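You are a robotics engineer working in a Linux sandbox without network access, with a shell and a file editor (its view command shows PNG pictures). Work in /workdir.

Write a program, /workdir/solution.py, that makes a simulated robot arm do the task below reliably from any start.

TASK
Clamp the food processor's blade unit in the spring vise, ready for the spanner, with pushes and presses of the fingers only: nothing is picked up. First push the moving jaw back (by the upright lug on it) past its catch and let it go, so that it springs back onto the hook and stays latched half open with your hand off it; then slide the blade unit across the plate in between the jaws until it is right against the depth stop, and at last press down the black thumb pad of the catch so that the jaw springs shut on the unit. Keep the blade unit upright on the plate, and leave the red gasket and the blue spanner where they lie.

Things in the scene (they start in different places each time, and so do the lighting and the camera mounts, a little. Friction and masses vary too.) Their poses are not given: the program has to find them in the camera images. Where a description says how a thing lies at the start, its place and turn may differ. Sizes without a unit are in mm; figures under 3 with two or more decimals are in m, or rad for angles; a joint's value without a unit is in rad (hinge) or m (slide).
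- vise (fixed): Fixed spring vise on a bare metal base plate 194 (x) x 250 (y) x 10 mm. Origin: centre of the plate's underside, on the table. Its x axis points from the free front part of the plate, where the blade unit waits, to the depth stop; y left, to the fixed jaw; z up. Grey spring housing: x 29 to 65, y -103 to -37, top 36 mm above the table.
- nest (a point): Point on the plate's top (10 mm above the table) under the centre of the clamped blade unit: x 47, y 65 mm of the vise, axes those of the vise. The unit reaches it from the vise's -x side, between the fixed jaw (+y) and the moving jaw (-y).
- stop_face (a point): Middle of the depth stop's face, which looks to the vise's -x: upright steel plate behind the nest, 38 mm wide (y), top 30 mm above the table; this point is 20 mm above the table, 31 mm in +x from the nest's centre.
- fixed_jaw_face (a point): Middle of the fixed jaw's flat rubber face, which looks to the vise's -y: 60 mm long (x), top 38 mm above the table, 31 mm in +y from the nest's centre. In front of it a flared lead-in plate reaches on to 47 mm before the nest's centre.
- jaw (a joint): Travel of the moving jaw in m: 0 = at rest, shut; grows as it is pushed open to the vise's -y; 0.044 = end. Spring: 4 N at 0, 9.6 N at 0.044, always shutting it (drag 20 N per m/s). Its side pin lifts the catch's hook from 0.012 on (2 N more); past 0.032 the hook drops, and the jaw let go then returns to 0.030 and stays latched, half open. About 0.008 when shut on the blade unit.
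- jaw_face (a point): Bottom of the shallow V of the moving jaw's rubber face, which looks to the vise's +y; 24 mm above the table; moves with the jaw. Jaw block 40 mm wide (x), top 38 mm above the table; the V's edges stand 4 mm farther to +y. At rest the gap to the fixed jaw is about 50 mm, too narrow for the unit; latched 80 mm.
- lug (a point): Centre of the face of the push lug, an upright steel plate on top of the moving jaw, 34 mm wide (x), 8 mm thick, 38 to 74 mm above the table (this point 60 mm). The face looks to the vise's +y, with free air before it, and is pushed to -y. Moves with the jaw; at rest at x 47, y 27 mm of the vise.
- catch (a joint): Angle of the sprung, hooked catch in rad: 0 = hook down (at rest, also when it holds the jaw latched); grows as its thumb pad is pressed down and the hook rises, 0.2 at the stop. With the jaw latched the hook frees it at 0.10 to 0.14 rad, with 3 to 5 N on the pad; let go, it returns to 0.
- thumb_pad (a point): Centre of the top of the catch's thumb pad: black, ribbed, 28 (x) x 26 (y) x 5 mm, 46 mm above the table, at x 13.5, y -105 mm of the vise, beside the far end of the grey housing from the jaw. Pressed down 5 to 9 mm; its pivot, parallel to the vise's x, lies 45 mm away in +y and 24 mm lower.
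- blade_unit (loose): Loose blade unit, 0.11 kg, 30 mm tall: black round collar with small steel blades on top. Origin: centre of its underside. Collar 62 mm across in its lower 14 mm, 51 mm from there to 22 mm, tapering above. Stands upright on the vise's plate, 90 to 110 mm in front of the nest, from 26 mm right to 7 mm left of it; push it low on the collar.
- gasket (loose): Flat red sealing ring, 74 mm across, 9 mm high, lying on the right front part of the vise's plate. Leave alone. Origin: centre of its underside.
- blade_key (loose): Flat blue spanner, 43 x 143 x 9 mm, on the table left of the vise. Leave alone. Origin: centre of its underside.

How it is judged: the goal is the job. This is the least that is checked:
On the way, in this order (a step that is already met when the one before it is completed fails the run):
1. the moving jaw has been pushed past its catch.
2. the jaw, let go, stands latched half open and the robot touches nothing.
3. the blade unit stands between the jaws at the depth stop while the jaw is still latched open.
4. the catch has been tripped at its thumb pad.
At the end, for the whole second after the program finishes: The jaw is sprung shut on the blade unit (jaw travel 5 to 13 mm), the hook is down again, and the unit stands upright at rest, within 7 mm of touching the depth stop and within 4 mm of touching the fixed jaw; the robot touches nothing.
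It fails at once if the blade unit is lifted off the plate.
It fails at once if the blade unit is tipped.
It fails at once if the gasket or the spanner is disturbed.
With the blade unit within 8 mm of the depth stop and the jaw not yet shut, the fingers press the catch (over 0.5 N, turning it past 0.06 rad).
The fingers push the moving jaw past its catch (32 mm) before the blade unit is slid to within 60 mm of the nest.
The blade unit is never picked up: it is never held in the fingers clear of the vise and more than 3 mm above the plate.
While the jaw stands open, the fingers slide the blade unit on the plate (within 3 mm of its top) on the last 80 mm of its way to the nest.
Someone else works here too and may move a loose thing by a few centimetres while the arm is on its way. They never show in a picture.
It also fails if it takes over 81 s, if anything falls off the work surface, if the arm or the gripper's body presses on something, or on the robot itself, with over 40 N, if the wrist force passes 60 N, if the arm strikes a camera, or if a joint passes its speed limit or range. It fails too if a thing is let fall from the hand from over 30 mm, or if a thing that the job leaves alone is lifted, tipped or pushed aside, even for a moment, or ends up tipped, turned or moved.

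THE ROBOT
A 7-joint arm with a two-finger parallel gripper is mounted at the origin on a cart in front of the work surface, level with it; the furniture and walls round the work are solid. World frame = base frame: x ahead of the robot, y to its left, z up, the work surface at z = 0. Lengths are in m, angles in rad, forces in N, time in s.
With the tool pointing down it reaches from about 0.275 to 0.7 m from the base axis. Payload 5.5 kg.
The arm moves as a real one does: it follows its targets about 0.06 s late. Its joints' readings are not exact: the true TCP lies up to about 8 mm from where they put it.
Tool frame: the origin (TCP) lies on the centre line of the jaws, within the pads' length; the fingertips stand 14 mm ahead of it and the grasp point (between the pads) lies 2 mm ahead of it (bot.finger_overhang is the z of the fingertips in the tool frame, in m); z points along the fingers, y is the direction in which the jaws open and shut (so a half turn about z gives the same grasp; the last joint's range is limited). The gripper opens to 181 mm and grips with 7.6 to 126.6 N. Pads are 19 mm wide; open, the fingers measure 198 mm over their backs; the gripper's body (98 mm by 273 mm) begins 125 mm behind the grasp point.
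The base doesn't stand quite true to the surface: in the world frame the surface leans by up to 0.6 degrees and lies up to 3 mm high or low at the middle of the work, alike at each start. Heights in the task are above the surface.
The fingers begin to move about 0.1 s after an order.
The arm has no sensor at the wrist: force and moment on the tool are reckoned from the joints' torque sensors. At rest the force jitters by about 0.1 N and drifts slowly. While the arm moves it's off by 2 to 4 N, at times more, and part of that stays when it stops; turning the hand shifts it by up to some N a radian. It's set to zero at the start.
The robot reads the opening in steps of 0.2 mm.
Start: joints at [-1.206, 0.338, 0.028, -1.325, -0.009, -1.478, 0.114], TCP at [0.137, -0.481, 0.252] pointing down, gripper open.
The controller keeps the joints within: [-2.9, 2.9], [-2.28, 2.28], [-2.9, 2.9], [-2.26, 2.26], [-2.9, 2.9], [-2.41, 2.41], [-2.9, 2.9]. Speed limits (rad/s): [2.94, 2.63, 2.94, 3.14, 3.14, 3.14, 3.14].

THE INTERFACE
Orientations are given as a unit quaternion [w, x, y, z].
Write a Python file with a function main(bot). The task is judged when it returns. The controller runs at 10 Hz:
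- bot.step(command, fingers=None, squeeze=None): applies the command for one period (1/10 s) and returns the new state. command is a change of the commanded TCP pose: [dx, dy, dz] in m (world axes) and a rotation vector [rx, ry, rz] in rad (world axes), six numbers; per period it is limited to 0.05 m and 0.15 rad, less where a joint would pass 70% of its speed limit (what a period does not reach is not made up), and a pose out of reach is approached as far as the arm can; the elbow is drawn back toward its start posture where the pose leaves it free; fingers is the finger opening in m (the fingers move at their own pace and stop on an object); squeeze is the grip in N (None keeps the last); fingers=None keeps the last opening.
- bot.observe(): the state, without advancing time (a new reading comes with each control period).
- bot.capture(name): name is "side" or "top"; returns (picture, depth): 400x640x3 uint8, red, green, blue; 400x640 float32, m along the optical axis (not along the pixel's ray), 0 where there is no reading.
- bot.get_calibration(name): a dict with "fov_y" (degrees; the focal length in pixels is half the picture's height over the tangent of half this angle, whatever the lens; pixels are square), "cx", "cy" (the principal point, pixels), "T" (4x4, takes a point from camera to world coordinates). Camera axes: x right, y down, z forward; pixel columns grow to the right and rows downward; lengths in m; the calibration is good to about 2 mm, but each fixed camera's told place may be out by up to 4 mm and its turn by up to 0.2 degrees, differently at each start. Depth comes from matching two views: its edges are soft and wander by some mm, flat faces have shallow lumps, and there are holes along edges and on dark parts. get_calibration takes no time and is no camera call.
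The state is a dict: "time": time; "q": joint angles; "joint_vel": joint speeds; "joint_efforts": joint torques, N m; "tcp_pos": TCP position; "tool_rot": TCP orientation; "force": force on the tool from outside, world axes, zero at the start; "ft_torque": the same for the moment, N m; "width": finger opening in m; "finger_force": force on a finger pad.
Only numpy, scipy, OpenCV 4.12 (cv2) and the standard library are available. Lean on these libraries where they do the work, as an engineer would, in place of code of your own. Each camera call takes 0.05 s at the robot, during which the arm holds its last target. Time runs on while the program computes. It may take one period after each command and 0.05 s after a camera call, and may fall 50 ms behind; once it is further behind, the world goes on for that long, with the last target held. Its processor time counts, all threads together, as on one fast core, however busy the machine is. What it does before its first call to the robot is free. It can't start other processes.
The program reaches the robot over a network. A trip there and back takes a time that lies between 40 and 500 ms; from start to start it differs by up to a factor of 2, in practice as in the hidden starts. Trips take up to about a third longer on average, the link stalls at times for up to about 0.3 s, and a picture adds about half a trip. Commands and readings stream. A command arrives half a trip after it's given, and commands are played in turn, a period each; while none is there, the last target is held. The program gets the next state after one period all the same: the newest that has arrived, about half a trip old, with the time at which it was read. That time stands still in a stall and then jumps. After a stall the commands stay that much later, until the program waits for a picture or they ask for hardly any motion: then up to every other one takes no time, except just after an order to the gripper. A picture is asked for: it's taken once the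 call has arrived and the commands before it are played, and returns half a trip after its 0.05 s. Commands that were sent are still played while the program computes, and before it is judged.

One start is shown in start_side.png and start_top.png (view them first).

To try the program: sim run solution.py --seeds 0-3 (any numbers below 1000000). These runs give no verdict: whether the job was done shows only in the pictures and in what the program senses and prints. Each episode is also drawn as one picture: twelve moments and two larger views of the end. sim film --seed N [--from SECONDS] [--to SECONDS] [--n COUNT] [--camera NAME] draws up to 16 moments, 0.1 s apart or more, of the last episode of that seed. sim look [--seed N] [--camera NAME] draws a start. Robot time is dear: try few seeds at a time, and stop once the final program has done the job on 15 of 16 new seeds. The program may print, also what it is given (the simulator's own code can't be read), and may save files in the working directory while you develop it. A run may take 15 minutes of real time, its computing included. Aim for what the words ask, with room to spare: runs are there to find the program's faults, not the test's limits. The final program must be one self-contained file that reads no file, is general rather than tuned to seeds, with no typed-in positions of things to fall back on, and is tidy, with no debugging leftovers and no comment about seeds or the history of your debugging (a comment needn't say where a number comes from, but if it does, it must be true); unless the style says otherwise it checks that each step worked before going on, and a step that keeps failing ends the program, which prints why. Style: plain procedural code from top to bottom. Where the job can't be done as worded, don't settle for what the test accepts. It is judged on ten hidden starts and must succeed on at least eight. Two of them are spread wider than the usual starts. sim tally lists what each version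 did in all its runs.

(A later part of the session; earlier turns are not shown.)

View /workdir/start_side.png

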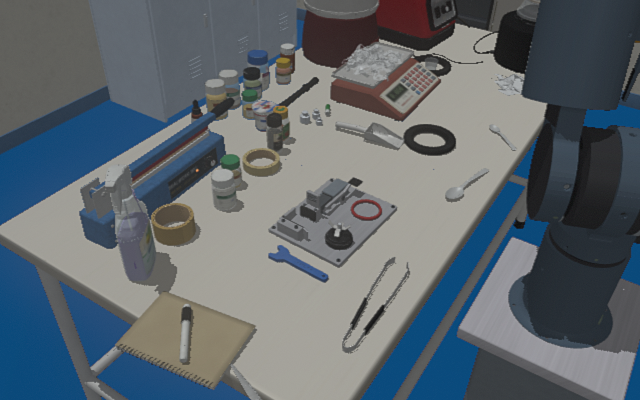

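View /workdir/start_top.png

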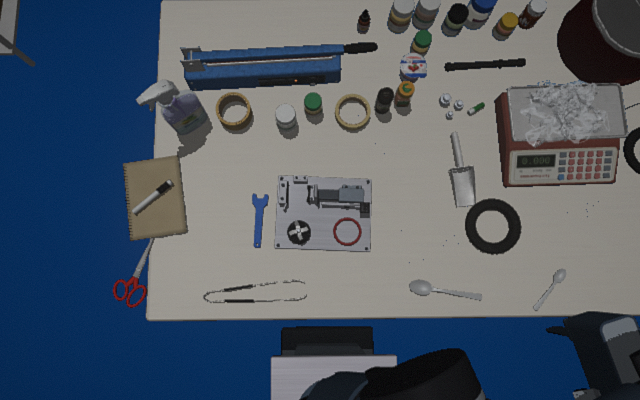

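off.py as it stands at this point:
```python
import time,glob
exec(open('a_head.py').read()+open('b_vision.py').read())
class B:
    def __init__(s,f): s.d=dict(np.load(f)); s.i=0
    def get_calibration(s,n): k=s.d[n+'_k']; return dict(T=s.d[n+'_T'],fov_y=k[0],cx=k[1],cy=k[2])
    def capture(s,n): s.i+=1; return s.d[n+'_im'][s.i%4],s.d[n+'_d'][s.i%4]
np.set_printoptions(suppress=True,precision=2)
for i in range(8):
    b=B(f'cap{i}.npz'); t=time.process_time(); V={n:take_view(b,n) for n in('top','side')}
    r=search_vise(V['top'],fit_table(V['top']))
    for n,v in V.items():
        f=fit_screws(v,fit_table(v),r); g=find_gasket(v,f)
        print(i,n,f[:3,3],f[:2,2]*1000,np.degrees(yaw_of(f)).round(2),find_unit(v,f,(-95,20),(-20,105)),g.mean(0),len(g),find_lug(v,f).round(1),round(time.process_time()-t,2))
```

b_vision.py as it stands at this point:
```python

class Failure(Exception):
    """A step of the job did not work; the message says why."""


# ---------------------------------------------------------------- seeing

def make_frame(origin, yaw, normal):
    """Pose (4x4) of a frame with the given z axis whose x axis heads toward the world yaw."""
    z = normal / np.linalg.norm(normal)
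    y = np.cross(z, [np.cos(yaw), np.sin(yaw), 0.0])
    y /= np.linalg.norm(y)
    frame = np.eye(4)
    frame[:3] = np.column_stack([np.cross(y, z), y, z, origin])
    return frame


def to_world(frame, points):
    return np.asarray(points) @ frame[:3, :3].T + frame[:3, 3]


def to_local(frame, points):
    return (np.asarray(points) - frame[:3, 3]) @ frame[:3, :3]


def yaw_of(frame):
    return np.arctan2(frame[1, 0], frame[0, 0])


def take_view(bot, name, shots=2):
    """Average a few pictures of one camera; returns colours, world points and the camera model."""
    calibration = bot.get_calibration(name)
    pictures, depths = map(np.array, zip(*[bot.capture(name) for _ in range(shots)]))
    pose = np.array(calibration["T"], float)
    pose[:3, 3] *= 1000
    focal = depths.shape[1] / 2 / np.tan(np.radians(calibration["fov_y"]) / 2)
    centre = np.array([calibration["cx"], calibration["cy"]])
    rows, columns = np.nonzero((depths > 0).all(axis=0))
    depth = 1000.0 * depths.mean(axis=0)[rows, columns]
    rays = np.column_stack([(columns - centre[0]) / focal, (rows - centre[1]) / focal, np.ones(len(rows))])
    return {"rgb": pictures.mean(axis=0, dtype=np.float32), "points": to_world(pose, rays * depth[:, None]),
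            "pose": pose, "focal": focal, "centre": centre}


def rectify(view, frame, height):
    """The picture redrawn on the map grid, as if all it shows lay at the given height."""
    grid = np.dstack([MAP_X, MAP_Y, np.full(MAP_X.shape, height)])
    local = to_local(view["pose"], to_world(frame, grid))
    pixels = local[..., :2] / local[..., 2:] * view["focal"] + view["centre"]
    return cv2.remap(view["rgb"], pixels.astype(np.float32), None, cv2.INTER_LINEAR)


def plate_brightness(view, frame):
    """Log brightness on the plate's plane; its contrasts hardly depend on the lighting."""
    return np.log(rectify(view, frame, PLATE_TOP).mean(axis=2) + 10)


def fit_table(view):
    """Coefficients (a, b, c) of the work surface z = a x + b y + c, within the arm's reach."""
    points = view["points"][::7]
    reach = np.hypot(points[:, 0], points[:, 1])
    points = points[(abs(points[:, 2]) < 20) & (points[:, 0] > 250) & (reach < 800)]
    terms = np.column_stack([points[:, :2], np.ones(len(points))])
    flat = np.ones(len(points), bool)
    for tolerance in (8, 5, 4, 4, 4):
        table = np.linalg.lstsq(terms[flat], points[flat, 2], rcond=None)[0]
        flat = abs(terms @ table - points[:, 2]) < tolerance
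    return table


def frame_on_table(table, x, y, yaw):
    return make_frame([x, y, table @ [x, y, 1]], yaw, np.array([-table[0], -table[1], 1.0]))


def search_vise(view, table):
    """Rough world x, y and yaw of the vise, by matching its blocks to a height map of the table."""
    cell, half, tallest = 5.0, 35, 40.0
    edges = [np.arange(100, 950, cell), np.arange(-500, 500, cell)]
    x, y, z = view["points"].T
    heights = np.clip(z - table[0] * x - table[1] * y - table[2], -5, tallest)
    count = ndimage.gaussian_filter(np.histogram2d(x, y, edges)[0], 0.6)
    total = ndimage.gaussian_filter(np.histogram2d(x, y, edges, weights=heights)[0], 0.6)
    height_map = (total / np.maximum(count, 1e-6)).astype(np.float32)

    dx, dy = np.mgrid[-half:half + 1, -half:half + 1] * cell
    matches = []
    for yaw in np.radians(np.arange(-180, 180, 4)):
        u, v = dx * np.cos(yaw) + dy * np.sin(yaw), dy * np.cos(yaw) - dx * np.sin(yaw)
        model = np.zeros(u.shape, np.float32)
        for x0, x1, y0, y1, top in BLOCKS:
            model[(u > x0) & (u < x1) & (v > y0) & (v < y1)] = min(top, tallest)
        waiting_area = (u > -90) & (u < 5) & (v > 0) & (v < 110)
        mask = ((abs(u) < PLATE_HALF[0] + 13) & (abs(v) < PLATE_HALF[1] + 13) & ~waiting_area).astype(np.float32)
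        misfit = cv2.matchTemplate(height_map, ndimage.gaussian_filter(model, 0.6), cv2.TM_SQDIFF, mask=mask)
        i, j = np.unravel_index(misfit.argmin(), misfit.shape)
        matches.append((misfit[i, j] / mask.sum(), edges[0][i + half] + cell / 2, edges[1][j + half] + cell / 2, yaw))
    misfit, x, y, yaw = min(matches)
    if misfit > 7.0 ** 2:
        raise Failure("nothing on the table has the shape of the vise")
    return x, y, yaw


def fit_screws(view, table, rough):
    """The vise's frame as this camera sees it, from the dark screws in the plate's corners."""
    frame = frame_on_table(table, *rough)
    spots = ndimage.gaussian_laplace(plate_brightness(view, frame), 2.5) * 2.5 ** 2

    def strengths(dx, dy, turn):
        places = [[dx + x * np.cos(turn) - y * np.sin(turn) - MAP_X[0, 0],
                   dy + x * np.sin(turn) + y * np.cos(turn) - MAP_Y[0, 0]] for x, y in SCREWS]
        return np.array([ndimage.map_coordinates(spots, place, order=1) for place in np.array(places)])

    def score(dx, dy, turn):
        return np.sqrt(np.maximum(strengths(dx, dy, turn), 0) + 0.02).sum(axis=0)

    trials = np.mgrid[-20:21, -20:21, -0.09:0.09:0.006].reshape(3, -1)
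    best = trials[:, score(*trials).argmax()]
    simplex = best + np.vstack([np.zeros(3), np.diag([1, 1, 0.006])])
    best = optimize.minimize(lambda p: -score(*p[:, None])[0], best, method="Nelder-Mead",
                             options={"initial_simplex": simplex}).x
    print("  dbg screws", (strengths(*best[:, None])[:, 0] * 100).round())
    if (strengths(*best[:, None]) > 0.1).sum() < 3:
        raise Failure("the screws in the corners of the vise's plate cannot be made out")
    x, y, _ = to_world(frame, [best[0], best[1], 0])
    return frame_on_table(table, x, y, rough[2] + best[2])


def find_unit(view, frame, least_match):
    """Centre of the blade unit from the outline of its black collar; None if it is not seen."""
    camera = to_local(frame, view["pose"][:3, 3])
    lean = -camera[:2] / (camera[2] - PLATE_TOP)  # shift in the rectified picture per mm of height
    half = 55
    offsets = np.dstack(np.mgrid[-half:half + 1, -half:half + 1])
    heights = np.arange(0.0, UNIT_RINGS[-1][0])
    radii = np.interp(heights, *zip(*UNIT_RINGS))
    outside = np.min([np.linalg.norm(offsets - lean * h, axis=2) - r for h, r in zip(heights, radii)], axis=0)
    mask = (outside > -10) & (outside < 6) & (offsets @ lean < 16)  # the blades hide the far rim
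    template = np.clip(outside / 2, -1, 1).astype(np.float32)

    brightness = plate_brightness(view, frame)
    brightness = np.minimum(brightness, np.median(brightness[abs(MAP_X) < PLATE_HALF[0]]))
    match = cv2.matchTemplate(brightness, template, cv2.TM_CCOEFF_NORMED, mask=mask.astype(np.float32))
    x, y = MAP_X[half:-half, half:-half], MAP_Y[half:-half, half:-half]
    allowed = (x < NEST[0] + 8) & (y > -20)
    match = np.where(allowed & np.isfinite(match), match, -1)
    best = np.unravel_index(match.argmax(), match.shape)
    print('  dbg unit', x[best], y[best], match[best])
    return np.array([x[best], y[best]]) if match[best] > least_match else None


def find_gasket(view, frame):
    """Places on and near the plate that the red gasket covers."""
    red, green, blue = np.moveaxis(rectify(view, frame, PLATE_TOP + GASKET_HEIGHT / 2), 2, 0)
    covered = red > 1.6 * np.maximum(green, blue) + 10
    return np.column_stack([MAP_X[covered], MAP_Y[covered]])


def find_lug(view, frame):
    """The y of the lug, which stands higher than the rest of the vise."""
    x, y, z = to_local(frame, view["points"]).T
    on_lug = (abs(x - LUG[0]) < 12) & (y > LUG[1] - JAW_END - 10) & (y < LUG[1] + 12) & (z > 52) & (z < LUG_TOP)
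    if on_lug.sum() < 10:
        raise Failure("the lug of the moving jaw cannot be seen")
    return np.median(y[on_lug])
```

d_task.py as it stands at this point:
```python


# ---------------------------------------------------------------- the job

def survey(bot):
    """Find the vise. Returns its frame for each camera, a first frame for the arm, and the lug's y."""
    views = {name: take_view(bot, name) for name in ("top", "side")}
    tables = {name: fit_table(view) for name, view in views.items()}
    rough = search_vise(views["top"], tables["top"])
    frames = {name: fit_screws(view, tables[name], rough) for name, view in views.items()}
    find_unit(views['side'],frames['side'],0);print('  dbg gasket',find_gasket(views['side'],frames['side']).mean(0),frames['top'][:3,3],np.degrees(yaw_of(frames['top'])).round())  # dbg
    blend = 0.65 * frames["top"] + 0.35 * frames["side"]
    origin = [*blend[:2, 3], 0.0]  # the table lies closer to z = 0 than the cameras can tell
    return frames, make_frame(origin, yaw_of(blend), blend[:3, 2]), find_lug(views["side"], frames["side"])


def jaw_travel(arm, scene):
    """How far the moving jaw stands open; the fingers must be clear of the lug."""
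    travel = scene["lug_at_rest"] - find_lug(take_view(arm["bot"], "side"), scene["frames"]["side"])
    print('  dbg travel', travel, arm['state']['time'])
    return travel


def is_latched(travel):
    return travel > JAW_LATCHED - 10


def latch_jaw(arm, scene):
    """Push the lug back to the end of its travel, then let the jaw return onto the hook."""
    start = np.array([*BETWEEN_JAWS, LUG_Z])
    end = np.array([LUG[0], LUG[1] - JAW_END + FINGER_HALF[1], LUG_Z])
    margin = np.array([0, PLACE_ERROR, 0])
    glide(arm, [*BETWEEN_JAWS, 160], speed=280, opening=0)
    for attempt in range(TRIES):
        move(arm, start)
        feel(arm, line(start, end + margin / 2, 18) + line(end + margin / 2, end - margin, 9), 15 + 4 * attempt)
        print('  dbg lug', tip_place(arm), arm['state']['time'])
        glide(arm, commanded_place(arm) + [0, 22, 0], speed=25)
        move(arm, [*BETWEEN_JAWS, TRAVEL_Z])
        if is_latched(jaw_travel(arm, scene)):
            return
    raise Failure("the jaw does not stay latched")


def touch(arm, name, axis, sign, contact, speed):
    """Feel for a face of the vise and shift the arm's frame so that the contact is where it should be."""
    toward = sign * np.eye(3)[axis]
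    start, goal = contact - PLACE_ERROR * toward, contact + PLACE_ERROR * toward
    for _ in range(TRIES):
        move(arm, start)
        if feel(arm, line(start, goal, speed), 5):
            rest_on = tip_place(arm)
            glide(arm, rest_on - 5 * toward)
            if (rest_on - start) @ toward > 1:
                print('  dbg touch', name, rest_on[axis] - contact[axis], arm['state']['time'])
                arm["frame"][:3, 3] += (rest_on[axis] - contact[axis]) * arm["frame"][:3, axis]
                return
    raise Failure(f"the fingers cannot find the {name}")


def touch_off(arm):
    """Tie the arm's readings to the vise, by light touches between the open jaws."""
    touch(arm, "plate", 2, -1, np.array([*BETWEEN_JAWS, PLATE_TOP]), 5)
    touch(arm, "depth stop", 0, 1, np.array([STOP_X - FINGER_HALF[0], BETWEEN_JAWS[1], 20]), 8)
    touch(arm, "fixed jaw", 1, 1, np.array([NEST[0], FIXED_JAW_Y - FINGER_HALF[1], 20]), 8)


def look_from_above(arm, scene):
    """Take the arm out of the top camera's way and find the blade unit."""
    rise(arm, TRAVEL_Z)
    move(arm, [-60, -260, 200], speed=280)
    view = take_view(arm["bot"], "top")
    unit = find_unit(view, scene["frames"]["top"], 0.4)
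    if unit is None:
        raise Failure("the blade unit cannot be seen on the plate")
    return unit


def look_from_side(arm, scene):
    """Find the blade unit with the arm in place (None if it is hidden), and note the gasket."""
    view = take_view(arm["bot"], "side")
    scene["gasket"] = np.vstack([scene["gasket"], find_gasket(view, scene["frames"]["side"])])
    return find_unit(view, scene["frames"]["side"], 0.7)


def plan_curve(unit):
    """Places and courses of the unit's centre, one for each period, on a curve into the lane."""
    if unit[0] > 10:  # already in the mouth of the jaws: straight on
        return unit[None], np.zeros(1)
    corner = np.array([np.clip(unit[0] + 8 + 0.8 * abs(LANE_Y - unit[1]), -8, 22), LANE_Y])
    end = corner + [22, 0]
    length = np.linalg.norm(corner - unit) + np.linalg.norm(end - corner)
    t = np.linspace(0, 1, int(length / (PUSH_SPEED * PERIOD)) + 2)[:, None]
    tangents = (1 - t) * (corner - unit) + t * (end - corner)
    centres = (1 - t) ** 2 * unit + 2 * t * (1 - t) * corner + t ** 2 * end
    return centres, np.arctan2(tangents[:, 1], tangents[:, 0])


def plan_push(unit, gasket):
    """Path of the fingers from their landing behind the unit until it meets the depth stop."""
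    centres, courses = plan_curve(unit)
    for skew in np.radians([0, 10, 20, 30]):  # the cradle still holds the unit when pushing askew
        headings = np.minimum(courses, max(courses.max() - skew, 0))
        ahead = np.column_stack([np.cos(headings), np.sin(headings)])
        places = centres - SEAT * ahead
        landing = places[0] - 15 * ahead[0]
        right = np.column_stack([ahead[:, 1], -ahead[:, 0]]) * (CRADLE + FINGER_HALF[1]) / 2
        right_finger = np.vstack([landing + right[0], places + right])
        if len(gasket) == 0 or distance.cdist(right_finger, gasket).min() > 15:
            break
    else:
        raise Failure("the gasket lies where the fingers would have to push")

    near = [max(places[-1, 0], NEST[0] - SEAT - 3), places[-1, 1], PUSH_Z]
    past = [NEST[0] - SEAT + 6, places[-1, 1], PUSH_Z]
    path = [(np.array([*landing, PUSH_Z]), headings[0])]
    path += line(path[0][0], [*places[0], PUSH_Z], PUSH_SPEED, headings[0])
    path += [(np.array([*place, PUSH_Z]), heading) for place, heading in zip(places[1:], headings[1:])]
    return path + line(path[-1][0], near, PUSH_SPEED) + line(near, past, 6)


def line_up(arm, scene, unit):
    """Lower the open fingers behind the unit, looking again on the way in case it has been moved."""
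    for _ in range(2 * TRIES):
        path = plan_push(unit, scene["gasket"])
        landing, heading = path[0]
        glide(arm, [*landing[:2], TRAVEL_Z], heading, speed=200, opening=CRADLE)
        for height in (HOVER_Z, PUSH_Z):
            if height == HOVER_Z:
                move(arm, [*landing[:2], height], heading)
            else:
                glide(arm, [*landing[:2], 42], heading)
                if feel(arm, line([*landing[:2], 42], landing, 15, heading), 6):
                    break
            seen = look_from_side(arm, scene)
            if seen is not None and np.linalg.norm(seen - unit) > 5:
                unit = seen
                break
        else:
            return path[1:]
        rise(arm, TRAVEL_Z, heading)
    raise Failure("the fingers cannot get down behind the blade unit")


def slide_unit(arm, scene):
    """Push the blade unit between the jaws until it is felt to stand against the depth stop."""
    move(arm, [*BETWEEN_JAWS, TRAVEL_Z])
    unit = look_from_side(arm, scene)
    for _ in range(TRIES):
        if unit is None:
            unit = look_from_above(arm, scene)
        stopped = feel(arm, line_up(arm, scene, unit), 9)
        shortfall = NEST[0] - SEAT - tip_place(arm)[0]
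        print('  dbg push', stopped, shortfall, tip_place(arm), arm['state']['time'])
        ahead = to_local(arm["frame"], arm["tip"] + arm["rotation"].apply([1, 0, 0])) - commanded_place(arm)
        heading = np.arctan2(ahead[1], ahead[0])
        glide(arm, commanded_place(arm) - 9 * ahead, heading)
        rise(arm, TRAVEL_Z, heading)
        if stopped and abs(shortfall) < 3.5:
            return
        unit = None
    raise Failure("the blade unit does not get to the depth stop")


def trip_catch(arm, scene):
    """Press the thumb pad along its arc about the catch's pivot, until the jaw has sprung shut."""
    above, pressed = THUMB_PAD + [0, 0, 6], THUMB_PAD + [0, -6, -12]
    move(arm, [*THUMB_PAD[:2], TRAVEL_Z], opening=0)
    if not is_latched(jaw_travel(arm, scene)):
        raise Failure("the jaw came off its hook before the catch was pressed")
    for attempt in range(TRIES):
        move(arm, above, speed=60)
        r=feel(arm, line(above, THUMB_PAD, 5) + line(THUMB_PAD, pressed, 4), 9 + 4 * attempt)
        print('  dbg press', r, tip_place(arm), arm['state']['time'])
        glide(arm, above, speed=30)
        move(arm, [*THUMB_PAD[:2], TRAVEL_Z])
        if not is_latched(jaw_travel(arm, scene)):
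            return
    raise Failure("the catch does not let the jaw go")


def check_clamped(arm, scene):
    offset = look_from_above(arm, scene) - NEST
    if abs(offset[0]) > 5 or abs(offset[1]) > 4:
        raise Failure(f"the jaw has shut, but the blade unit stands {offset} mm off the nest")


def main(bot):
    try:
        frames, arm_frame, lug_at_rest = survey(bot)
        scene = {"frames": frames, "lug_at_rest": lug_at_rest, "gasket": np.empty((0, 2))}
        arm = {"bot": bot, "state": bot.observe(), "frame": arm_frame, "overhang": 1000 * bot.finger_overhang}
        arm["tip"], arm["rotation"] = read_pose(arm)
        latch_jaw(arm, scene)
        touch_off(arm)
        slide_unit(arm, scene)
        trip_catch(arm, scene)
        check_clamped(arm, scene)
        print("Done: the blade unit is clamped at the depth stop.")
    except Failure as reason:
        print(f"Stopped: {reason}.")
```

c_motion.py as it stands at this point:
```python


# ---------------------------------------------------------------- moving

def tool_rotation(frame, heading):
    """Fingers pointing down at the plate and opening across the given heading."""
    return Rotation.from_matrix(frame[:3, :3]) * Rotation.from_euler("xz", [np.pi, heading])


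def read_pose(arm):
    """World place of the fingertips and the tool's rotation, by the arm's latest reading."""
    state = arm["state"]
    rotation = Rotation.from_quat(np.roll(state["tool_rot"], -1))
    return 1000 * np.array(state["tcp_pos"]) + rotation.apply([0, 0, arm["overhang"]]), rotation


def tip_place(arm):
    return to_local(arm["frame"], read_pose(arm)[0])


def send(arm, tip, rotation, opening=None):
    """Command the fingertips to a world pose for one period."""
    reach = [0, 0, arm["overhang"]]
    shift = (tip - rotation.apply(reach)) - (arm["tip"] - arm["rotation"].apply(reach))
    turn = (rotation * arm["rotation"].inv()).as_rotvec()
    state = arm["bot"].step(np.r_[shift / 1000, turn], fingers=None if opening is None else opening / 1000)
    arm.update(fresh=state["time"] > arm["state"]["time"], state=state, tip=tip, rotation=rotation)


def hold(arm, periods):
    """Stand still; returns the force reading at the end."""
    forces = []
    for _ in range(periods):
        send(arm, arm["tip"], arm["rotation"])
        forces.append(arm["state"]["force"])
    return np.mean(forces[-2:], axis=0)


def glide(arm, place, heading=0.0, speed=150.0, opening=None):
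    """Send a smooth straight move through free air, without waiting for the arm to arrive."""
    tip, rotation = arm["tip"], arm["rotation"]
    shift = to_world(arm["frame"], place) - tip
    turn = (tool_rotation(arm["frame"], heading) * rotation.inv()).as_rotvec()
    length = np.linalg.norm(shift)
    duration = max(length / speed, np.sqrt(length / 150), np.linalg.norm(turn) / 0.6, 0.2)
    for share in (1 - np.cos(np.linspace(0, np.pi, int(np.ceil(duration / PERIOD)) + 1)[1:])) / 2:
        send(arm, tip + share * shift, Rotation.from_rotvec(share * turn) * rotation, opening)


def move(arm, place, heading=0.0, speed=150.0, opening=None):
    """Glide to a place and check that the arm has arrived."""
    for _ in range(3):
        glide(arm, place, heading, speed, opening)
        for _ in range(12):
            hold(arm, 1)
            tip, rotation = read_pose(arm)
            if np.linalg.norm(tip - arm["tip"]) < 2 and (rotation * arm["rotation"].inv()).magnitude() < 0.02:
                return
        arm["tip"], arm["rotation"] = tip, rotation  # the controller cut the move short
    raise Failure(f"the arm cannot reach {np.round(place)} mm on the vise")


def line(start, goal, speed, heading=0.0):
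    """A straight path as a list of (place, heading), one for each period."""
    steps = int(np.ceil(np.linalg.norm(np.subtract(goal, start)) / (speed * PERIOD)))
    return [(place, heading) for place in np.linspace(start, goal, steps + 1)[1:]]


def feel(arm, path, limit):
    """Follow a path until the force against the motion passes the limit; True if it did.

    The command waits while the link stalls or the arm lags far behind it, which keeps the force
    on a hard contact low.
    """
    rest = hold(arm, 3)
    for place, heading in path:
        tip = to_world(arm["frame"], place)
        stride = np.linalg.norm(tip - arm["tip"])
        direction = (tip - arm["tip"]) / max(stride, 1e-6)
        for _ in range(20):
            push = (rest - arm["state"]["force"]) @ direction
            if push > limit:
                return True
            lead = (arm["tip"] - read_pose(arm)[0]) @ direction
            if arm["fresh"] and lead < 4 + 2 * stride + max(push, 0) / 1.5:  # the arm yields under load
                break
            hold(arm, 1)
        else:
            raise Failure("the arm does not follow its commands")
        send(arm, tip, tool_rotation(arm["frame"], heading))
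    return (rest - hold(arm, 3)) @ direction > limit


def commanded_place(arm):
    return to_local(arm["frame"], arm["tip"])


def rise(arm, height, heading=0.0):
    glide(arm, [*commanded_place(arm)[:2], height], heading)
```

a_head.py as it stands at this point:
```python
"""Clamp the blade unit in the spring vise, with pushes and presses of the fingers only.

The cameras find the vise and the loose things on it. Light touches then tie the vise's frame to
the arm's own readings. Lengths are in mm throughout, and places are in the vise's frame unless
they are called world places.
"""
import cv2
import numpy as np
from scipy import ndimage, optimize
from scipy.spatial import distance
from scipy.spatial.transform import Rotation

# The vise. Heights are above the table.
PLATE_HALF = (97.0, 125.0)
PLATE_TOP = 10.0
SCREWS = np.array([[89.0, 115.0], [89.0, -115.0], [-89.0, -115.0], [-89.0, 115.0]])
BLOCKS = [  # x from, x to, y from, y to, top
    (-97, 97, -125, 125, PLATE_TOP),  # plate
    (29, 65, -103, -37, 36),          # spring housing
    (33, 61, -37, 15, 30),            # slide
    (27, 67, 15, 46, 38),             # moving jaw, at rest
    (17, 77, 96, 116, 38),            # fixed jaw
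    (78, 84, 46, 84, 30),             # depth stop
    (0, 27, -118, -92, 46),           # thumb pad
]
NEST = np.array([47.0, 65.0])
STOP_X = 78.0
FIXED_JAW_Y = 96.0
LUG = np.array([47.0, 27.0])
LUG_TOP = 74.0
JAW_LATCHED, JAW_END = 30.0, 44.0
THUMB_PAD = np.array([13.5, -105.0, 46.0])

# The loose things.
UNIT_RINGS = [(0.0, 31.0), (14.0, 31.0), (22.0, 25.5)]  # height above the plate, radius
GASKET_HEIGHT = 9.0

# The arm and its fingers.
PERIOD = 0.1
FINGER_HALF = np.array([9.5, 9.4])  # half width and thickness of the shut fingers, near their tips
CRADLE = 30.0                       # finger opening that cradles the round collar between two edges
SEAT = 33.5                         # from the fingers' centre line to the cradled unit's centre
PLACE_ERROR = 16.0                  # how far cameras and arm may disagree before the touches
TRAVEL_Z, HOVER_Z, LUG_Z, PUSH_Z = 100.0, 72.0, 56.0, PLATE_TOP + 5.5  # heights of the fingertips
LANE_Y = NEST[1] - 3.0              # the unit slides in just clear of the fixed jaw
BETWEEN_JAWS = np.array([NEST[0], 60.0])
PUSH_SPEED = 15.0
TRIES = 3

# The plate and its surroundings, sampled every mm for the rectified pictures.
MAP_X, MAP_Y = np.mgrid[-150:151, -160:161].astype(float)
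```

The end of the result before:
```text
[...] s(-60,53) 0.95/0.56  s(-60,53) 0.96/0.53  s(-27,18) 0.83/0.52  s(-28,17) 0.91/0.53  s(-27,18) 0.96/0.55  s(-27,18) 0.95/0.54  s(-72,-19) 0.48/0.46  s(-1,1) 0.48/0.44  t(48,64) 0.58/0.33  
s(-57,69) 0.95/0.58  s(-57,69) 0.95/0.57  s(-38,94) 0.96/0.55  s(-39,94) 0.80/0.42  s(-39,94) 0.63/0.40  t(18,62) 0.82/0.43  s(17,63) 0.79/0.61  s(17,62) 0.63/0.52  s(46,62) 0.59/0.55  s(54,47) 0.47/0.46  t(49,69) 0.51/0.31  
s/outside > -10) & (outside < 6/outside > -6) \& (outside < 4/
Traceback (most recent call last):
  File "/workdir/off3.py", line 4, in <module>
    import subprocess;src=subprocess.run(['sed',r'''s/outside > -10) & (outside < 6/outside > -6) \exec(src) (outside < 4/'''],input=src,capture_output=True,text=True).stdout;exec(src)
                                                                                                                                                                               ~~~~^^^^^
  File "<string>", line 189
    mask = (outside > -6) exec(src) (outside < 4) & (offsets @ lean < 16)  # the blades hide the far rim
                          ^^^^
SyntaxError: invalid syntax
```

```bash
cd /workdir; python3 - <<'E'
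s=''.join(open(f).read() for f in('a_head.py','b_vision.py','c_motion.py','d_task.py'))
s='\n'.join(l for l in s.split('\n') if 'dbg' not in l)
def rep(a,b):
    global s
    assert a in s,a
    s=s.replace(a,b)
rep("outside > -10","outside > -5")
rep("r=feel(","feel(")
rep('["side"], 0.7)','["side"], 0.75)')
rep('''    travel = scene["lug_at_rest"] - find_lug(take_view(arm["bot"], "side"), scene["frames"]["side"])
    return travel
''','''    return scene["lug_at_rest"] - find_lug(take_view(arm["bot"], "side"), scene["frames"]["side"])
''')
rep('''def rise(arm, height, heading=0.0):
    glide(arm, [*commanded_place(arm)[:2], height], heading)
''','''def commanded_heading(arm):
    x, y, _ = arm["rotation"].apply([1, 0, 0]) @ arm["frame"][:3, :3]
    return np.arctan2(y, x)


def rise(arm):
    """Lift the fingers straight up, clear of everything on the vise."""
    glide(arm, [*commanded_place(arm)[:2], TRAVEL_Z], commanded_heading(arm))
''')
rep("rise(arm, TRAVEL_Z, heading)","rise(arm)");rep("rise(arm, TRAVEL_Z)","rise(arm)")
rep('''        ahead = to_local(arm["frame"], arm["tip"] + arm["rotation"].apply([1, 0, 0])) - commanded_place(arm)
        heading = np.arctan2(ahead[1], ahead[0])
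        glide(arm, commanded_place(arm) - 9 * ahead, heading)
''','''        heading = commanded_heading(arm)
        glide(arm, commanded_place(arm) - 9 * np.array([np.cos(heading), np.sin(heading), 0]), heading)
''')
a=s.index('def line_up');b=s.index('def slide_unit')
s=s[:a]+'''def line_up(arm, scene, unit):
    """Lower the fingers behind the unit, looking again on the way in case it has been moved.

    Returns the path of the push from there.
    """
    for _ in range(2 * TRIES):
        (landing, heading), *path = plan_push(unit, scene["gasket"])
        glide(arm, [*landing[:2], TRAVEL_Z], heading, speed=200, opening=CRADLE)
        move(arm, [*landing[:2], HOVER_Z], heading)
        seen = look_again(arm, scene, unit)
        if np.linalg.norm(seen - unit) <= 5:
            low = [*landing[:2], 42]
            glide(arm, low, heading)
            blocked = feel(arm, line(low, landing, 15, heading), 6)
            seen = look_again(arm, scene, unit)
            if not blocked and np.linalg.norm(seen - unit) <= 5:
                return path
        unit = seen
        rise(arm)
    raise Failure("the fingers cannot get down behind the blade unit")


'''+s[b:]
rep('''def plan_curve''','''def look_again(arm, scene, unit):
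    """The blade unit's place now, or its last known place if the fingers hide it."""
    seen = look_from_side(arm, scene)
    return unit if seen is None else seen


def plan_curve''')
a=s.index('def check_clamped');b=s.index('def main')
s=s[:a]+'''def check_clamped(arm, scene):
    """Check with both cameras, which tell these lengths to a few mm, that the jaw holds the unit."""
    offset = look_from_above(arm, scene) - NEST
    travel = jaw_travel(arm, scene)
    seen = f"the jaw stands {travel:.0f} mm open, the blade unit ({offset[0]:.0f}, {offset[1]:.0f}) mm from the nest"
    if abs(offset).max() > 5 or abs(travel - JAW_CLAMPED) > 6:
        raise Failure(f"not clamped: {seen}")
    print(f"Clamped: {seen}.")


'''+s[b:]
rep('''        print("Done: the blade unit is clamped at the depth stop.")\n''','')
rep("JAW_LATCHED, JAW_END = 30.0, 44.0","JAW_CLAMPED, JAW_LATCHED, JAW_END = 8.0, 30.0, 44.0")
rep("rest_on","felt")
open('solution.py','w').write(s)
E
cat solution.py; sim run solution.py --seeds 100-103
```

```text
"""Clamp the blade unit in the spring vise, with pushes and presses of the fingers only.

The cameras find the vise and the loose things on it. Light touches then tie the vise's frame to
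the arm's own readings. Lengths are in mm throughout, and places are in the vise's frame unless
they are called world places.
"""
import cv2
import numpy as np
from scipy import ndimage, optimize
from scipy.spatial import distance
from scipy.spatial.transform import Rotation

# The vise. Heights are above the table.
PLATE_HALF = (97.0, 125.0)
PLATE_TOP = 10.0
SCREWS = np.array([[89.0, 115.0], [89.0, -115.0], [-89.0, -115.0], [-89.0, 115.0]])
BLOCKS = [  # x from, x to, y from, y to, top
    (-97, 97, -125, 125, PLATE_TOP),  # plate
    (29, 65, -103, -37, 36),          # spring housing
    (33, 61, -37, 15, 30),            # slide
    (27, 67, 15, 46, 38),             # moving jaw, at rest
    (17, 77, 96, 116, 38),            # fixed jaw
    (78, 84, 46, 84, 30),             # depth stop
    (0, 27, -118, -92, 46),           # thumb pad
]
NEST = np.array([47.0, 65.0])
STOP_X = 78.0
FIXED_JAW_Y = 96.0
LUG = np.array([47.0, 27.0])
LUG_TOP = 74.0
JAW_CLAMPED, JAW_LATCHED, JAW_END = 8.0, 30.0, 44.0
THUMB_PAD = np.array([13.5, -105.0, 46.0])

# The loose things.
UNIT_RINGS = [(0.0, 31.0), (14.0, 31.0), (22.0, 25.5)]  # height above the plate, radius
GASKET_HEIGHT = 9.0

# The arm and its fingers.
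PERIOD = 0.1
FINGER_HALF = np.array([9.5, 9.4])  # half width and thickness of the shut fingers, near their tips
CRADLE = 30.0                       # finger opening that cradles the round collar between two edges
SEAT = 33.5                         # from the fingers' centre line to the cradled unit's centre
PLACE_ERROR = 16.0                  # how far cameras and arm may disagree before the touches
TRAVEL_Z, HOVER_Z, LUG_Z, PUSH_Z = 100.0, 72.0, 56.0, PLATE_TOP + 5.5  # heights of the fingertips
LANE_Y = NEST[1] - 3.0              # the unit slides in just clear of the fixed jaw
BETWEEN_JAWS = np.array([NEST[0], 60.0])
PUSH_SPEED = 15.0
TRIES = 3

# The plate and its surroundings, sampled every mm for the rectified pictures.
MAP_X, MAP_Y = np.mgrid[-150:151, -160:161].astype(float)


class Failure(Exception):
    """A step of the job did not work; the message says why."""


# ---------------------------------------------------------------- seeing

def make_frame(origin, yaw, normal):
    """Pose (4x4) of a frame with the given z axis whose x axis heads toward the world yaw."""
    z = normal / np.linalg.norm(normal)
    y = np.cross(z, [np.cos(yaw), np.sin(yaw), 0.0])
    y /= np.linalg.norm(y)
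    frame = np.eye(4)
    frame[:3] = np.column_stack([np.cross(y, z), y, z, origin])
    return frame


def to_world(frame, points):
    return np.asarray(points) @ frame[:3, :3].T + frame[:3, 3]


def to_local(frame, points):
    return (np.asarray(points) - frame[:3, 3]) @ frame[:3, :3]


def yaw_of(frame):
    return np.arctan2(frame[1, 0], frame[0, 0])


def take_view(bot, name, shots=2):
    """Average a few pictures of one camera; returns colours, world points and the camera model."""
    calibration = bot.get_calibration(name)
    pictures, depths = map(np.array, zip(*[bot.capture(name) for _ in range(shots)]))
    pose = np.array(calibration["T"], float)
    pose[:3, 3] *= 1000
    focal = depths.shape[1] / 2 / np.tan(np.radians(calibration["fov_y"]) / 2)
    centre = np.array([calibration["cx"], calibration["cy"]])
    rows, columns = np.nonzero((depths > 0).all(axis=0))
    depth = 1000.0 * depths.mean(axis=0)[rows, columns]
    rays = np.column_stack([(columns - centre[0]) / focal, (rows - centre[1]) / focal, np.ones(len(rows))])
    return {"rgb": pictures.mean(axis=0, dtype=np.float32), "points": to_world(pose, rays * depth[:, None]),
            "pose": pose, "focal": focal, "centre": centre}


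def rectify(view, frame, height):
    """The picture redrawn on the map grid, as if all it shows lay at the given height."""
    grid = np.dstack([MAP_X, MAP_Y, np.full(MAP_X.shape, height)])
    local = to_local(view["pose"], to_world(frame, grid))
    pixels = local[..., :2] / local[..., 2:] * view["focal"] + view["centre"]
    return cv2.remap(view["rgb"], pixels.astype(np.float32), None, cv2.INTER_LINEAR)


def plate_brightness(view, frame):
    """Log brightness on the plate's plane; its contrasts hardly depend on the lighting."""
    return np.log(rectify(view, frame, PLATE_TOP).mean(axis=2) + 10)


def fit_table(view):
    """Coefficients (a, b, c) of the work surface z = a x + b y + c, within the arm's reach."""
    points = view["points"][::7]
    reach = np.hypot(points[:, 0], points[:, 1])
    points = points[(abs(points[:, 2]) < 20) & (points[:, 0] > 250) & (reach < 800)]
    terms = np.column_stack([points[:, :2], np.ones(len(points))])
    flat = np.ones(len(points), bool)
    for tolerance in (8, 5, 4, 4, 4):
        table = np.linalg.lstsq(terms[flat], points[flat, 2], rcond=None)[0]
        flat = abs(terms @ table - points[:, 2]) < tolerance
    return table


def frame_on_table(table, x, y, yaw):
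    return make_frame([x, y, table @ [x, y, 1]], yaw, np.array([-table[0], -table[1], 1.0]))


def search_vise(view, table):
    """Rough world x, y and yaw of the vise, by matching its blocks to a height map of the table."""
    cell, half, tallest = 5.0, 35, 40.0
    edges = [np.arange(100, 950, cell), np.arange(-500, 500, cell)]
    x, y, z = view["points"].T
    heights = np.clip(z - table[0] * x - table[1] * y - table[2], -5, tallest)
    count = ndimage.gaussian_filter(np.histogram2d(x, y, edges)[0], 0.6)
    total = ndimage.gaussian_filter(np.histogram2d(x, y, edges, weights=heights)[0], 0.6)
    height_map = (total / np.maximum(count, 1e-6)).astype(np.float32)

    dx, dy = np.mgrid[-half:half + 1, -half:half + 1] * cell
    matches = []
    for yaw in np.radians(np.arange(-180, 180, 4)):
        u, v = dx * np.cos(yaw) + dy * np.sin(yaw), dy * np.cos(yaw) - dx * np.sin(yaw)
        model = np.zeros(u.shape, np.float32)
        for x0, x1, y0, y1, top in BLOCKS:
            model[(u > x0) & (u < x1) & (v > y0) & (v < y1)] = min(top, tallest)
        waiting_area = (u > -90) & (u < 5) & (v > 0) & (v < 110)
        mask = ((abs(u) < PLATE_HALF[0] + 13) & (abs(v) < PLATE_HALF[1] + 13) & ~waiting_area).astype(np.float32)
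        misfit = cv2.matchTemplate(height_map, ndimage.gaussian_filter(model, 0.6), cv2.TM_SQDIFF, mask=mask)
        i, j = np.unravel_index(misfit.argmin(), misfit.shape)
        matches.append((misfit[i, j] / mask.sum(), edges[0][i + half] + cell / 2, edges[1][j + half] + cell / 2, yaw))
    misfit, x, y, yaw = min(matches)
    if misfit > 7.0 ** 2:
        raise Failure("nothing on the table has the shape of the vise")
    return x, y, yaw


def fit_screws(view, table, rough):
    """The vise's frame as this camera sees it, from the dark screws in the plate's corners."""
    frame = frame_on_table(table, *rough)
    spots = ndimage.gaussian_laplace(plate_brightness(view, frame), 2.5) * 2.5 ** 2

    def strengths(dx, dy, turn):
        places = [[dx + x * np.cos(turn) - y * np.sin(turn) - MAP_X[0, 0],
                   dy + x * np.sin(turn) + y * np.cos(turn) - MAP_Y[0, 0]] for x, y in SCREWS]
        return np.array([ndimage.map_coordinates(spots, place, order=1) for place in np.array(places)])

    def score(dx, dy, turn):
        return np.sqrt(np.maximum(strengths(dx, dy, turn), 0) + 0.02).sum(axis=0)

    trials = np.mgrid[-20:21, -20:21, -0.09:0.09:0.006].reshape(3, -1)
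    best = trials[:, score(*trials).argmax()]
    simplex = best + np.vstack([np.zeros(3), np.diag([1, 1, 0.006])])
    best = optimize.minimize(lambda p: -score(*p[:, None])[0], best, method="Nelder-Mead",
                             options={"initial_simplex": simplex}).x
    if (strengths(*best[:, None]) > 0.1).sum() < 3:
        raise Failure("the screws in the corners of the vise's plate cannot be made out")
    x, y, _ = to_world(frame, [best[0], best[1], 0])
    return frame_on_table(table, x, y, rough[2] + best[2])


def find_unit(view, frame, least_match):
    """Centre of the blade unit from the outline of its black collar; None if it is not seen."""
    camera = to_local(frame, view["pose"][:3, 3])
    lean = -camera[:2] / (camera[2] - PLATE_TOP)  # shift in the rectified picture per mm of height
    half = 55
    offsets = np.dstack(np.mgrid[-half:half + 1, -half:half + 1])
    heights = np.arange(0.0, UNIT_RINGS[-1][0])
    radii = np.interp(heights, *zip(*UNIT_RINGS))
    outside = np.min([np.linalg.norm(offsets - lean * h, axis=2) - r for h, r in zip(heights, radii)], axis=0)
    mask = (outside > -5) & (outside < 6) & (offsets @ lean < 16)  # the blades hide the far rim
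    template = np.clip(outside / 2, -1, 1).astype(np.float32)

    brightness = plate_brightness(view, frame)
    brightness = np.minimum(brightness, np.median(brightness[abs(MAP_X) < PLATE_HALF[0]]))
    match = cv2.matchTemplate(brightness, template, cv2.TM_CCOEFF_NORMED, mask=mask.astype(np.float32))
    x, y = MAP_X[half:-half, half:-half], MAP_Y[half:-half, half:-half]
    allowed = (x < NEST[0] + 8) & (y > -20)
    match = np.where(allowed & np.isfinite(match), match, -1)
    best = np.unravel_index(match.argmax(), match.shape)
    return np.array([x[best], y[best]]) if match[best] > least_match else None


def find_gasket(view, frame):
    """Places on and near the plate that the red gasket covers."""
    red, green, blue = np.moveaxis(rectify(view, frame, PLATE_TOP + GASKET_HEIGHT / 2), 2, 0)
    covered = red > 1.6 * np.maximum(green, blue) + 10
    return np.column_stack([MAP_X[covered], MAP_Y[covered]])


def find_lug(view, frame):
    """The y of the lug, which stands higher than the rest of the vise."""
    x, y, z = to_local(frame, view["points"]).T
    on_lug = (abs(x - LUG[0]) < 12) & (y > LUG[1] - JAW_END - 10) & (y < LUG[1] + 12) & (z > 52) & (z < LUG_TOP)
    if on_lug.sum() < 10:
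        raise Failure("the lug of the moving jaw cannot be seen")
    return np.median(y[on_lug])


# ---------------------------------------------------------------- moving

def tool_rotation(frame, heading):
    """Fingers pointing down at the plate and opening across the given heading."""
    return Rotation.from_matrix(frame[:3, :3]) * Rotation.from_euler("xz", [np.pi, heading])


def read_pose(arm):
    """World place of the fingertips and the tool's rotation, by the arm's latest reading."""
    state = arm["state"]
    rotation = Rotation.from_quat(np.roll(state["tool_rot"], -1))
    return 1000 * np.array(state["tcp_pos"]) + rotation.apply([0, 0, arm["overhang"]]), rotation


def tip_place(arm):
    return to_local(arm["frame"], read_pose(arm)[0])


def send(arm, tip, rotation, opening=None):
    """Command the fingertips to a world pose for one period."""
    reach = [0, 0, arm["overhang"]]
    shift = (tip - rotation.apply(reach)) - (arm["tip"] - arm["rotation"].apply(reach))
    turn = (rotation * arm["rotation"].inv()).as_rotvec()
    state = arm["bot"].step(np.r_[shift / 1000, turn], fingers=None if opening is None else opening / 1000)
    arm.update(fresh=state["time"] > arm["state"]["time"], state=state, tip=tip, rotation=rotation)


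def hold(arm, periods):
    """Stand still; returns the force reading at the end."""
    forces = []
    for _ in range(periods):
        send(arm, arm["tip"], arm["rotation"])
        forces.append(arm["state"]["force"])
    return np.mean(forces[-2:], axis=0)


def glide(arm, place, heading=0.0, speed=150.0, opening=None):
    """Send a smooth straight move through free air, without waiting for the arm to arrive."""
    tip, rotation = arm["tip"], arm["rotation"]
    shift = to_world(arm["frame"], place) - tip
    turn = (tool_rotation(arm["frame"], heading) * rotation.inv()).as_rotvec()
    length = np.linalg.norm(shift)
    duration = max(length / speed, np.sqrt(length / 150), np.linalg.norm(turn) / 0.6, 0.2)
    for share in (1 - np.cos(np.linspace(0, np.pi, int(np.ceil(duration / PERIOD)) + 1)[1:])) / 2:
        send(arm, tip + share * shift, Rotation.from_rotvec(share * turn) * rotation, opening)


def move(arm, place, heading=0.0, speed=150.0, opening=None):
    """Glide to a place and check that the arm has arrived."""
    for _ in range(3):
        glide(arm, place, heading, speed, opening)
        for _ in range(12):
            hold(arm, 1)
            tip, rotation = read_pose(arm)
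            if np.linalg.norm(tip - arm["tip"]) < 2 and (rotation * arm["rotation"].inv()).magnitude() < 0.02:
                return
        arm["tip"], arm["rotation"] = tip, rotation  # the controller cut the move short
    raise Failure(f"the arm cannot reach {np.round(place)} mm on the vise")


def line(start, goal, speed, heading=0.0):
    """A straight path as a list of (place, heading), one for each period."""
    steps = int(np.ceil(np.linalg.norm(np.subtract(goal, start)) / (speed * PERIOD)))
    return [(place, heading) for place in np.linspace(start, goal, steps + 1)[1:]]


def feel(arm, path, limit):
    """Follow a path until the force against the motion passes the limit; True if it did.

    The command waits while the link stalls or the arm lags far behind it, which keeps the force
    on a hard contact low.
    """
    rest = hold(arm, 3)
    for place, heading in path:
        tip = to_world(arm["frame"], place)
        stride = np.linalg.norm(tip - arm["tip"])
        direction = (tip - arm["tip"]) / max(stride, 1e-6)
        for _ in range(20):
            push = (rest - arm["state"]["force"]) @ direction
            if push > limit:
                return True
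            lead = (arm["tip"] - read_pose(arm)[0]) @ direction
            if arm["fresh"] and lead < 4 + 2 * stride + max(push, 0) / 1.5:  # the arm yields under load
                break
            hold(arm, 1)
        else:
            raise Failure("the arm does not follow its commands")
        send(arm, tip, tool_rotation(arm["frame"], heading))
    return (rest - hold(arm, 3)) @ direction > limit


def commanded_place(arm):
    return to_local(arm["frame"], arm["tip"])


def commanded_heading(arm):
    x, y, _ = arm["rotation"].apply([1, 0, 0]) @ arm["frame"][:3, :3]
    return np.arctan2(y, x)


def rise(arm):
    """Lift the fingers straight up, clear of everything on the vise."""
    glide(arm, [*commanded_place(arm)[:2], TRAVEL_Z], commanded_heading(arm))


# ---------------------------------------------------------------- the job

def survey(bot):
    """Find the vise. Returns its frame for each camera, a first frame for the arm, and the lug's y."""
    views = {name: take_view(bot, name) for name in ("top", "side")}
    tables = {name: fit_table(view) for name, view in views.items()}
    rough = search_vise(views["top"], tables["top"])
    frames = {name: fit_screws(view, tables[name], rough) for name, view in views.items()}
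    blend = 0.65 * frames["top"] + 0.35 * frames["side"]
    origin = [*blend[:2, 3], 0.0]  # the table lies closer to z = 0 than the cameras can tell
    return frames, make_frame(origin, yaw_of(blend), blend[:3, 2]), find_lug(views["side"], frames["side"])


def jaw_travel(arm, scene):
    """How far the moving jaw stands open; the fingers must be clear of the lug."""
    return scene["lug_at_rest"] - find_lug(take_view(arm["bot"], "side"), scene["frames"]["side"])


def is_latched(travel):
    return travel > JAW_LATCHED - 10


def latch_jaw(arm, scene):
    """Push the lug back to the end of its travel, then let the jaw return onto the hook."""
    start = np.array([*BETWEEN_JAWS, LUG_Z])
    end = np.array([LUG[0], LUG[1] - JAW_END + FINGER_HALF[1], LUG_Z])
    margin = np.array([0, PLACE_ERROR, 0])
    glide(arm, [*BETWEEN_JAWS, 160], speed=280, opening=0)
    for attempt in range(TRIES):
        move(arm, start)
        feel(arm, line(start, end + margin / 2, 18) + line(end + margin / 2, end - margin, 9), 15 + 4 * attempt)
        glide(arm, commanded_place(arm) + [0, 22, 0], speed=25)
        move(arm, [*BETWEEN_JAWS, TRAVEL_Z])
        if is_latched(jaw_travel(arm, scene)):
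            return
    raise Failure("the jaw does not stay latched")


def touch(arm, name, axis, sign, contact, speed):
    """Feel for a face of the vise and shift the arm's frame so that the contact is where it should be."""
    toward = sign * np.eye(3)[axis]
    start, goal = contact - PLACE_ERROR * toward, contact + PLACE_ERROR * toward
    for _ in range(TRIES):
        move(arm, start)
        if feel(arm, line(start, goal, speed), 5):
            felt = tip_place(arm)
            glide(arm, felt - 5 * toward)
            if (felt - start) @ toward > 1:
                arm["frame"][:3, 3] += (felt[axis] - contact[axis]) * arm["frame"][:3, axis]
                return
    raise Failure(f"the fingers cannot find the {name}")


def touch_off(arm):
    """Tie the arm's readings to the vise, by light touches between the open jaws."""
    touch(arm, "plate", 2, -1, np.array([*BETWEEN_JAWS, PLATE_TOP]), 5)
    touch(arm, "depth stop", 0, 1, np.array([STOP_X - FINGER_HALF[0], BETWEEN_JAWS[1], 20]), 8)
    touch(arm, "fixed jaw", 1, 1, np.array([NEST[0], FIXED_JAW_Y - FINGER_HALF[1], 20]), 8)


def look_from_above(arm, scene):
    """Take the arm out of the top camera's way and find the blade unit."""
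    rise(arm)
    move(arm, [-60, -260, 200], speed=280)
    view = take_view(arm["bot"], "top")
    unit = find_unit(view, scene["frames"]["top"], 0.4)
    if unit is None:
        raise Failure("the blade unit cannot be seen on the plate")
    return unit


def look_from_side(arm, scene):
    """Find the blade unit with the arm in place (None if it is hidden), and note the gasket."""
    view = take_view(arm["bot"], "side")
    scene["gasket"] = np.vstack([scene["gasket"], find_gasket(view, scene["frames"]["side"])])
    return find_unit(view, scene["frames"]["side"], 0.75)


def look_again(arm, scene, unit):
    """The blade unit's place now, or its last known place if the fingers hide it."""
    seen = look_from_side(arm, scene)
    return unit if seen is None else seen


def plan_curve(unit):
    """Places and courses of the unit's centre, one for each period, on a curve into the lane."""
    if unit[0] > 10:  # already in the mouth of the jaws: straight on
        return unit[None], np.zeros(1)
    corner = np.array([np.clip(unit[0] + 8 + 0.8 * abs(LANE_Y - unit[1]), -8, 22), LANE_Y])
    end = corner + [22, 0]
    length = np.linalg.norm(corner - unit) + np.linalg.norm(end - corner)
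    t = np.linspace(0, 1, int(length / (PUSH_SPEED * PERIOD)) + 2)[:, None]
    tangents = (1 - t) * (corner - unit) + t * (end - corner)
    centres = (1 - t) ** 2 * unit + 2 * t * (1 - t) * corner + t ** 2 * end
    return centres, np.arctan2(tangents[:, 1], tangents[:, 0])


def plan_push(unit, gasket):
    """Path of the fingers from their landing behind the unit until it meets the depth stop."""
    centres, courses = plan_curve(unit)
    for skew in np.radians([0, 10, 20, 30]):  # the cradle still holds the unit when pushing askew
        headings = np.minimum(courses, max(courses.max() - skew, 0))
        ahead = np.column_stack([np.cos(headings), np.sin(headings)])
        places = centres - SEAT * ahead
        landing = places[0] - 15 * ahead[0]
        right = np.column_stack([ahead[:, 1], -ahead[:, 0]]) * (CRADLE + FINGER_HALF[1]) / 2
        right_finger = np.vstack([landing + right[0], places + right])
        if len(gasket) == 0 or distance.cdist(right_finger, gasket).min() > 15:
            break
    else:
        raise Failure("the gasket lies where the fingers would have to push")

    near = [max(places[-1, 0], NEST[0] - SEAT - 3), places[-1, 1], PUSH_Z]
    past = [NEST[0] - SEAT + 6, places[-1, 1], PUSH_Z]
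    path = [(np.array([*landing, PUSH_Z]), headings[0])]
    path += line(path[0][0], [*places[0], PUSH_Z], PUSH_SPEED, headings[0])
    path += [(np.array([*place, PUSH_Z]), heading) for place, heading in zip(places[1:], headings[1:])]
    return path + line(path[-1][0], near, PUSH_SPEED) + line(near, past, 6)


def line_up(arm, scene, unit):
    """Lower the fingers behind the unit, looking again on the way in case it has been moved.

    Returns the path of the push from there.
    """
    for _ in range(2 * TRIES):
        (landing, heading), *path = plan_push(unit, scene["gasket"])
        glide(arm, [*landing[:2], TRAVEL_Z], heading, speed=200, opening=CRADLE)
        move(arm, [*landing[:2], HOVER_Z], heading)
        seen = look_again(arm, scene, unit)
        if np.linalg.norm(seen - unit) <= 5:
            low = [*landing[:2], 42]
            glide(arm, low, heading)
            blocked = feel(arm, line(low, landing, 15, heading), 6)
            seen = look_again(arm, scene, unit)
            if not blocked and np.linalg.norm(seen - unit) <= 5:
                return path
        unit = seen
        rise(arm)
    raise Failure("the fingers cannot get down behind the blade unit")


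def slide_unit(arm, scene):
    """Push the blade unit between the jaws until it is felt to stand against the depth stop."""
    move(arm, [*BETWEEN_JAWS, TRAVEL_Z])
    unit = look_from_side(arm, scene)
    for _ in range(TRIES):
        if unit is None:
            unit = look_from_above(arm, scene)
        stopped = feel(arm, line_up(arm, scene, unit), 9)
        shortfall = NEST[0] - SEAT - tip_place(arm)[0]
        heading = commanded_heading(arm)
        glide(arm, commanded_place(arm) - 9 * np.array([np.cos(heading), np.sin(heading), 0]), heading)
        rise(arm)
        if stopped and abs(shortfall) < 3.5:
            return
        unit = None
    raise Failure("the blade unit does not get to the depth stop")


def trip_catch(arm, scene):
    """Press the thumb pad along its arc about the catch's pivot, until the jaw has sprung shut."""
    above, pressed = THUMB_PAD + [0, 0, 6], THUMB_PAD + [0, -6, -12]
    move(arm, [*THUMB_PAD[:2], TRAVEL_Z], opening=0)
    if not is_latched(jaw_travel(arm, scene)):
        raise Failure("the jaw came off its hook before the catch was pressed")
    for attempt in range(TRIES):
        move(arm, above, speed=60)
        feel(arm, line(above, THUMB_PAD, 5) + line(THUMB_PAD, pressed, 4), 9 + 4 * attempt)
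        glide(arm, above, speed=30)
        move(arm, [*THUMB_PAD[:2], TRAVEL_Z])
        if not is_latched(jaw_travel(arm, scene)):
            return
    raise Failure("the catch does not let the jaw go")


def check_clamped(arm, scene):
    """Check with both cameras, which tell these lengths to a few mm, that the jaw holds the unit."""
    offset = look_from_above(arm, scene) - NEST
    travel = jaw_travel(arm, scene)
    seen = f"the jaw stands {travel:.0f} mm open, the blade unit ({offset[0]:.0f}, {offset[1]:.0f}) mm from the nest"
    if abs(offset).max() > 5 or abs(travel - JAW_CLAMPED) > 6:
        raise Failure(f"not clamped: {seen}")
    print(f"Clamped: {seen}.")


def main(bot):
    try:
        frames, arm_frame, lug_at_rest = survey(bot)
        scene = {"frames": frames, "lug_at_rest": lug_at_rest, "gasket": np.empty((0, 2))}
        arm = {"bot": bot, "state": bot.observe(), "frame": arm_frame, "overhang": 1000 * bot.finger_overhang}
        arm["tip"], arm["rotation"] = read_pose(arm)
        latch_jaw(arm, scene)
        touch_off(arm)
        slide_unit(arm, scene)
        trip_catch(arm, scene)
        check_clamped(arm, scene)
    except Failure as reason:
        print(f"Stopped: {reason}.")
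seed 100: ran (50.07 s, 0.21 s of it while the program computed)
  peaks (forces smoothed over 0.04 s; joint_speed as a share of its limit): {'wrist_N': 19.15, 'joint_speed': 0.26}
  printed:
    Clamped: the jaw stands 9 mm open, the blade unit (1, -2) mm from the nest.
seed 101: ran (51.46 s, 0.16 s of it while the program computed)
  peaks (forces smoothed over 0.04 s; joint_speed as a share of its limit): {'wrist_N': 21.64, 'joint_speed': 0.26}
  printed:
    Clamped: the jaw stands 7 mm open, the blade unit (2, 3) mm from the nest.
seed 102: ran (50.78 s, 0.17 s of it while the program computed)
  peaks (forces smoothed over 0.04 s; joint_speed as a share of its limit): {'wrist_N': 19.72, 'joint_speed': 0.28}
  printed:
    Clamped: the jaw stands 8 mm open, the blade unit (1, 2) mm from the nest.
seed 103: ran (50.84 s, 0.12 s of it while the program computed)
  peaks (forces smoothed over 0.04 s; joint_speed as a share of its limit): {'wrist_N': 23.65, 'joint_speed': 0.3}
  printed:
    Clamped: the jaw stands 6 mm open, the blade unit (2, -1) mm from the nest.
seed 100 drawn, picture: /workdir/pics/film_25_100.png
seed 101 drawn, picture: /workdir/pics/film_25_101.png
seed 102 drawn, picture: /workdir/pics/film_25_102.png
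seed 103 drawn, picture: /workdir/pics/film_25_103.png
4 run
```

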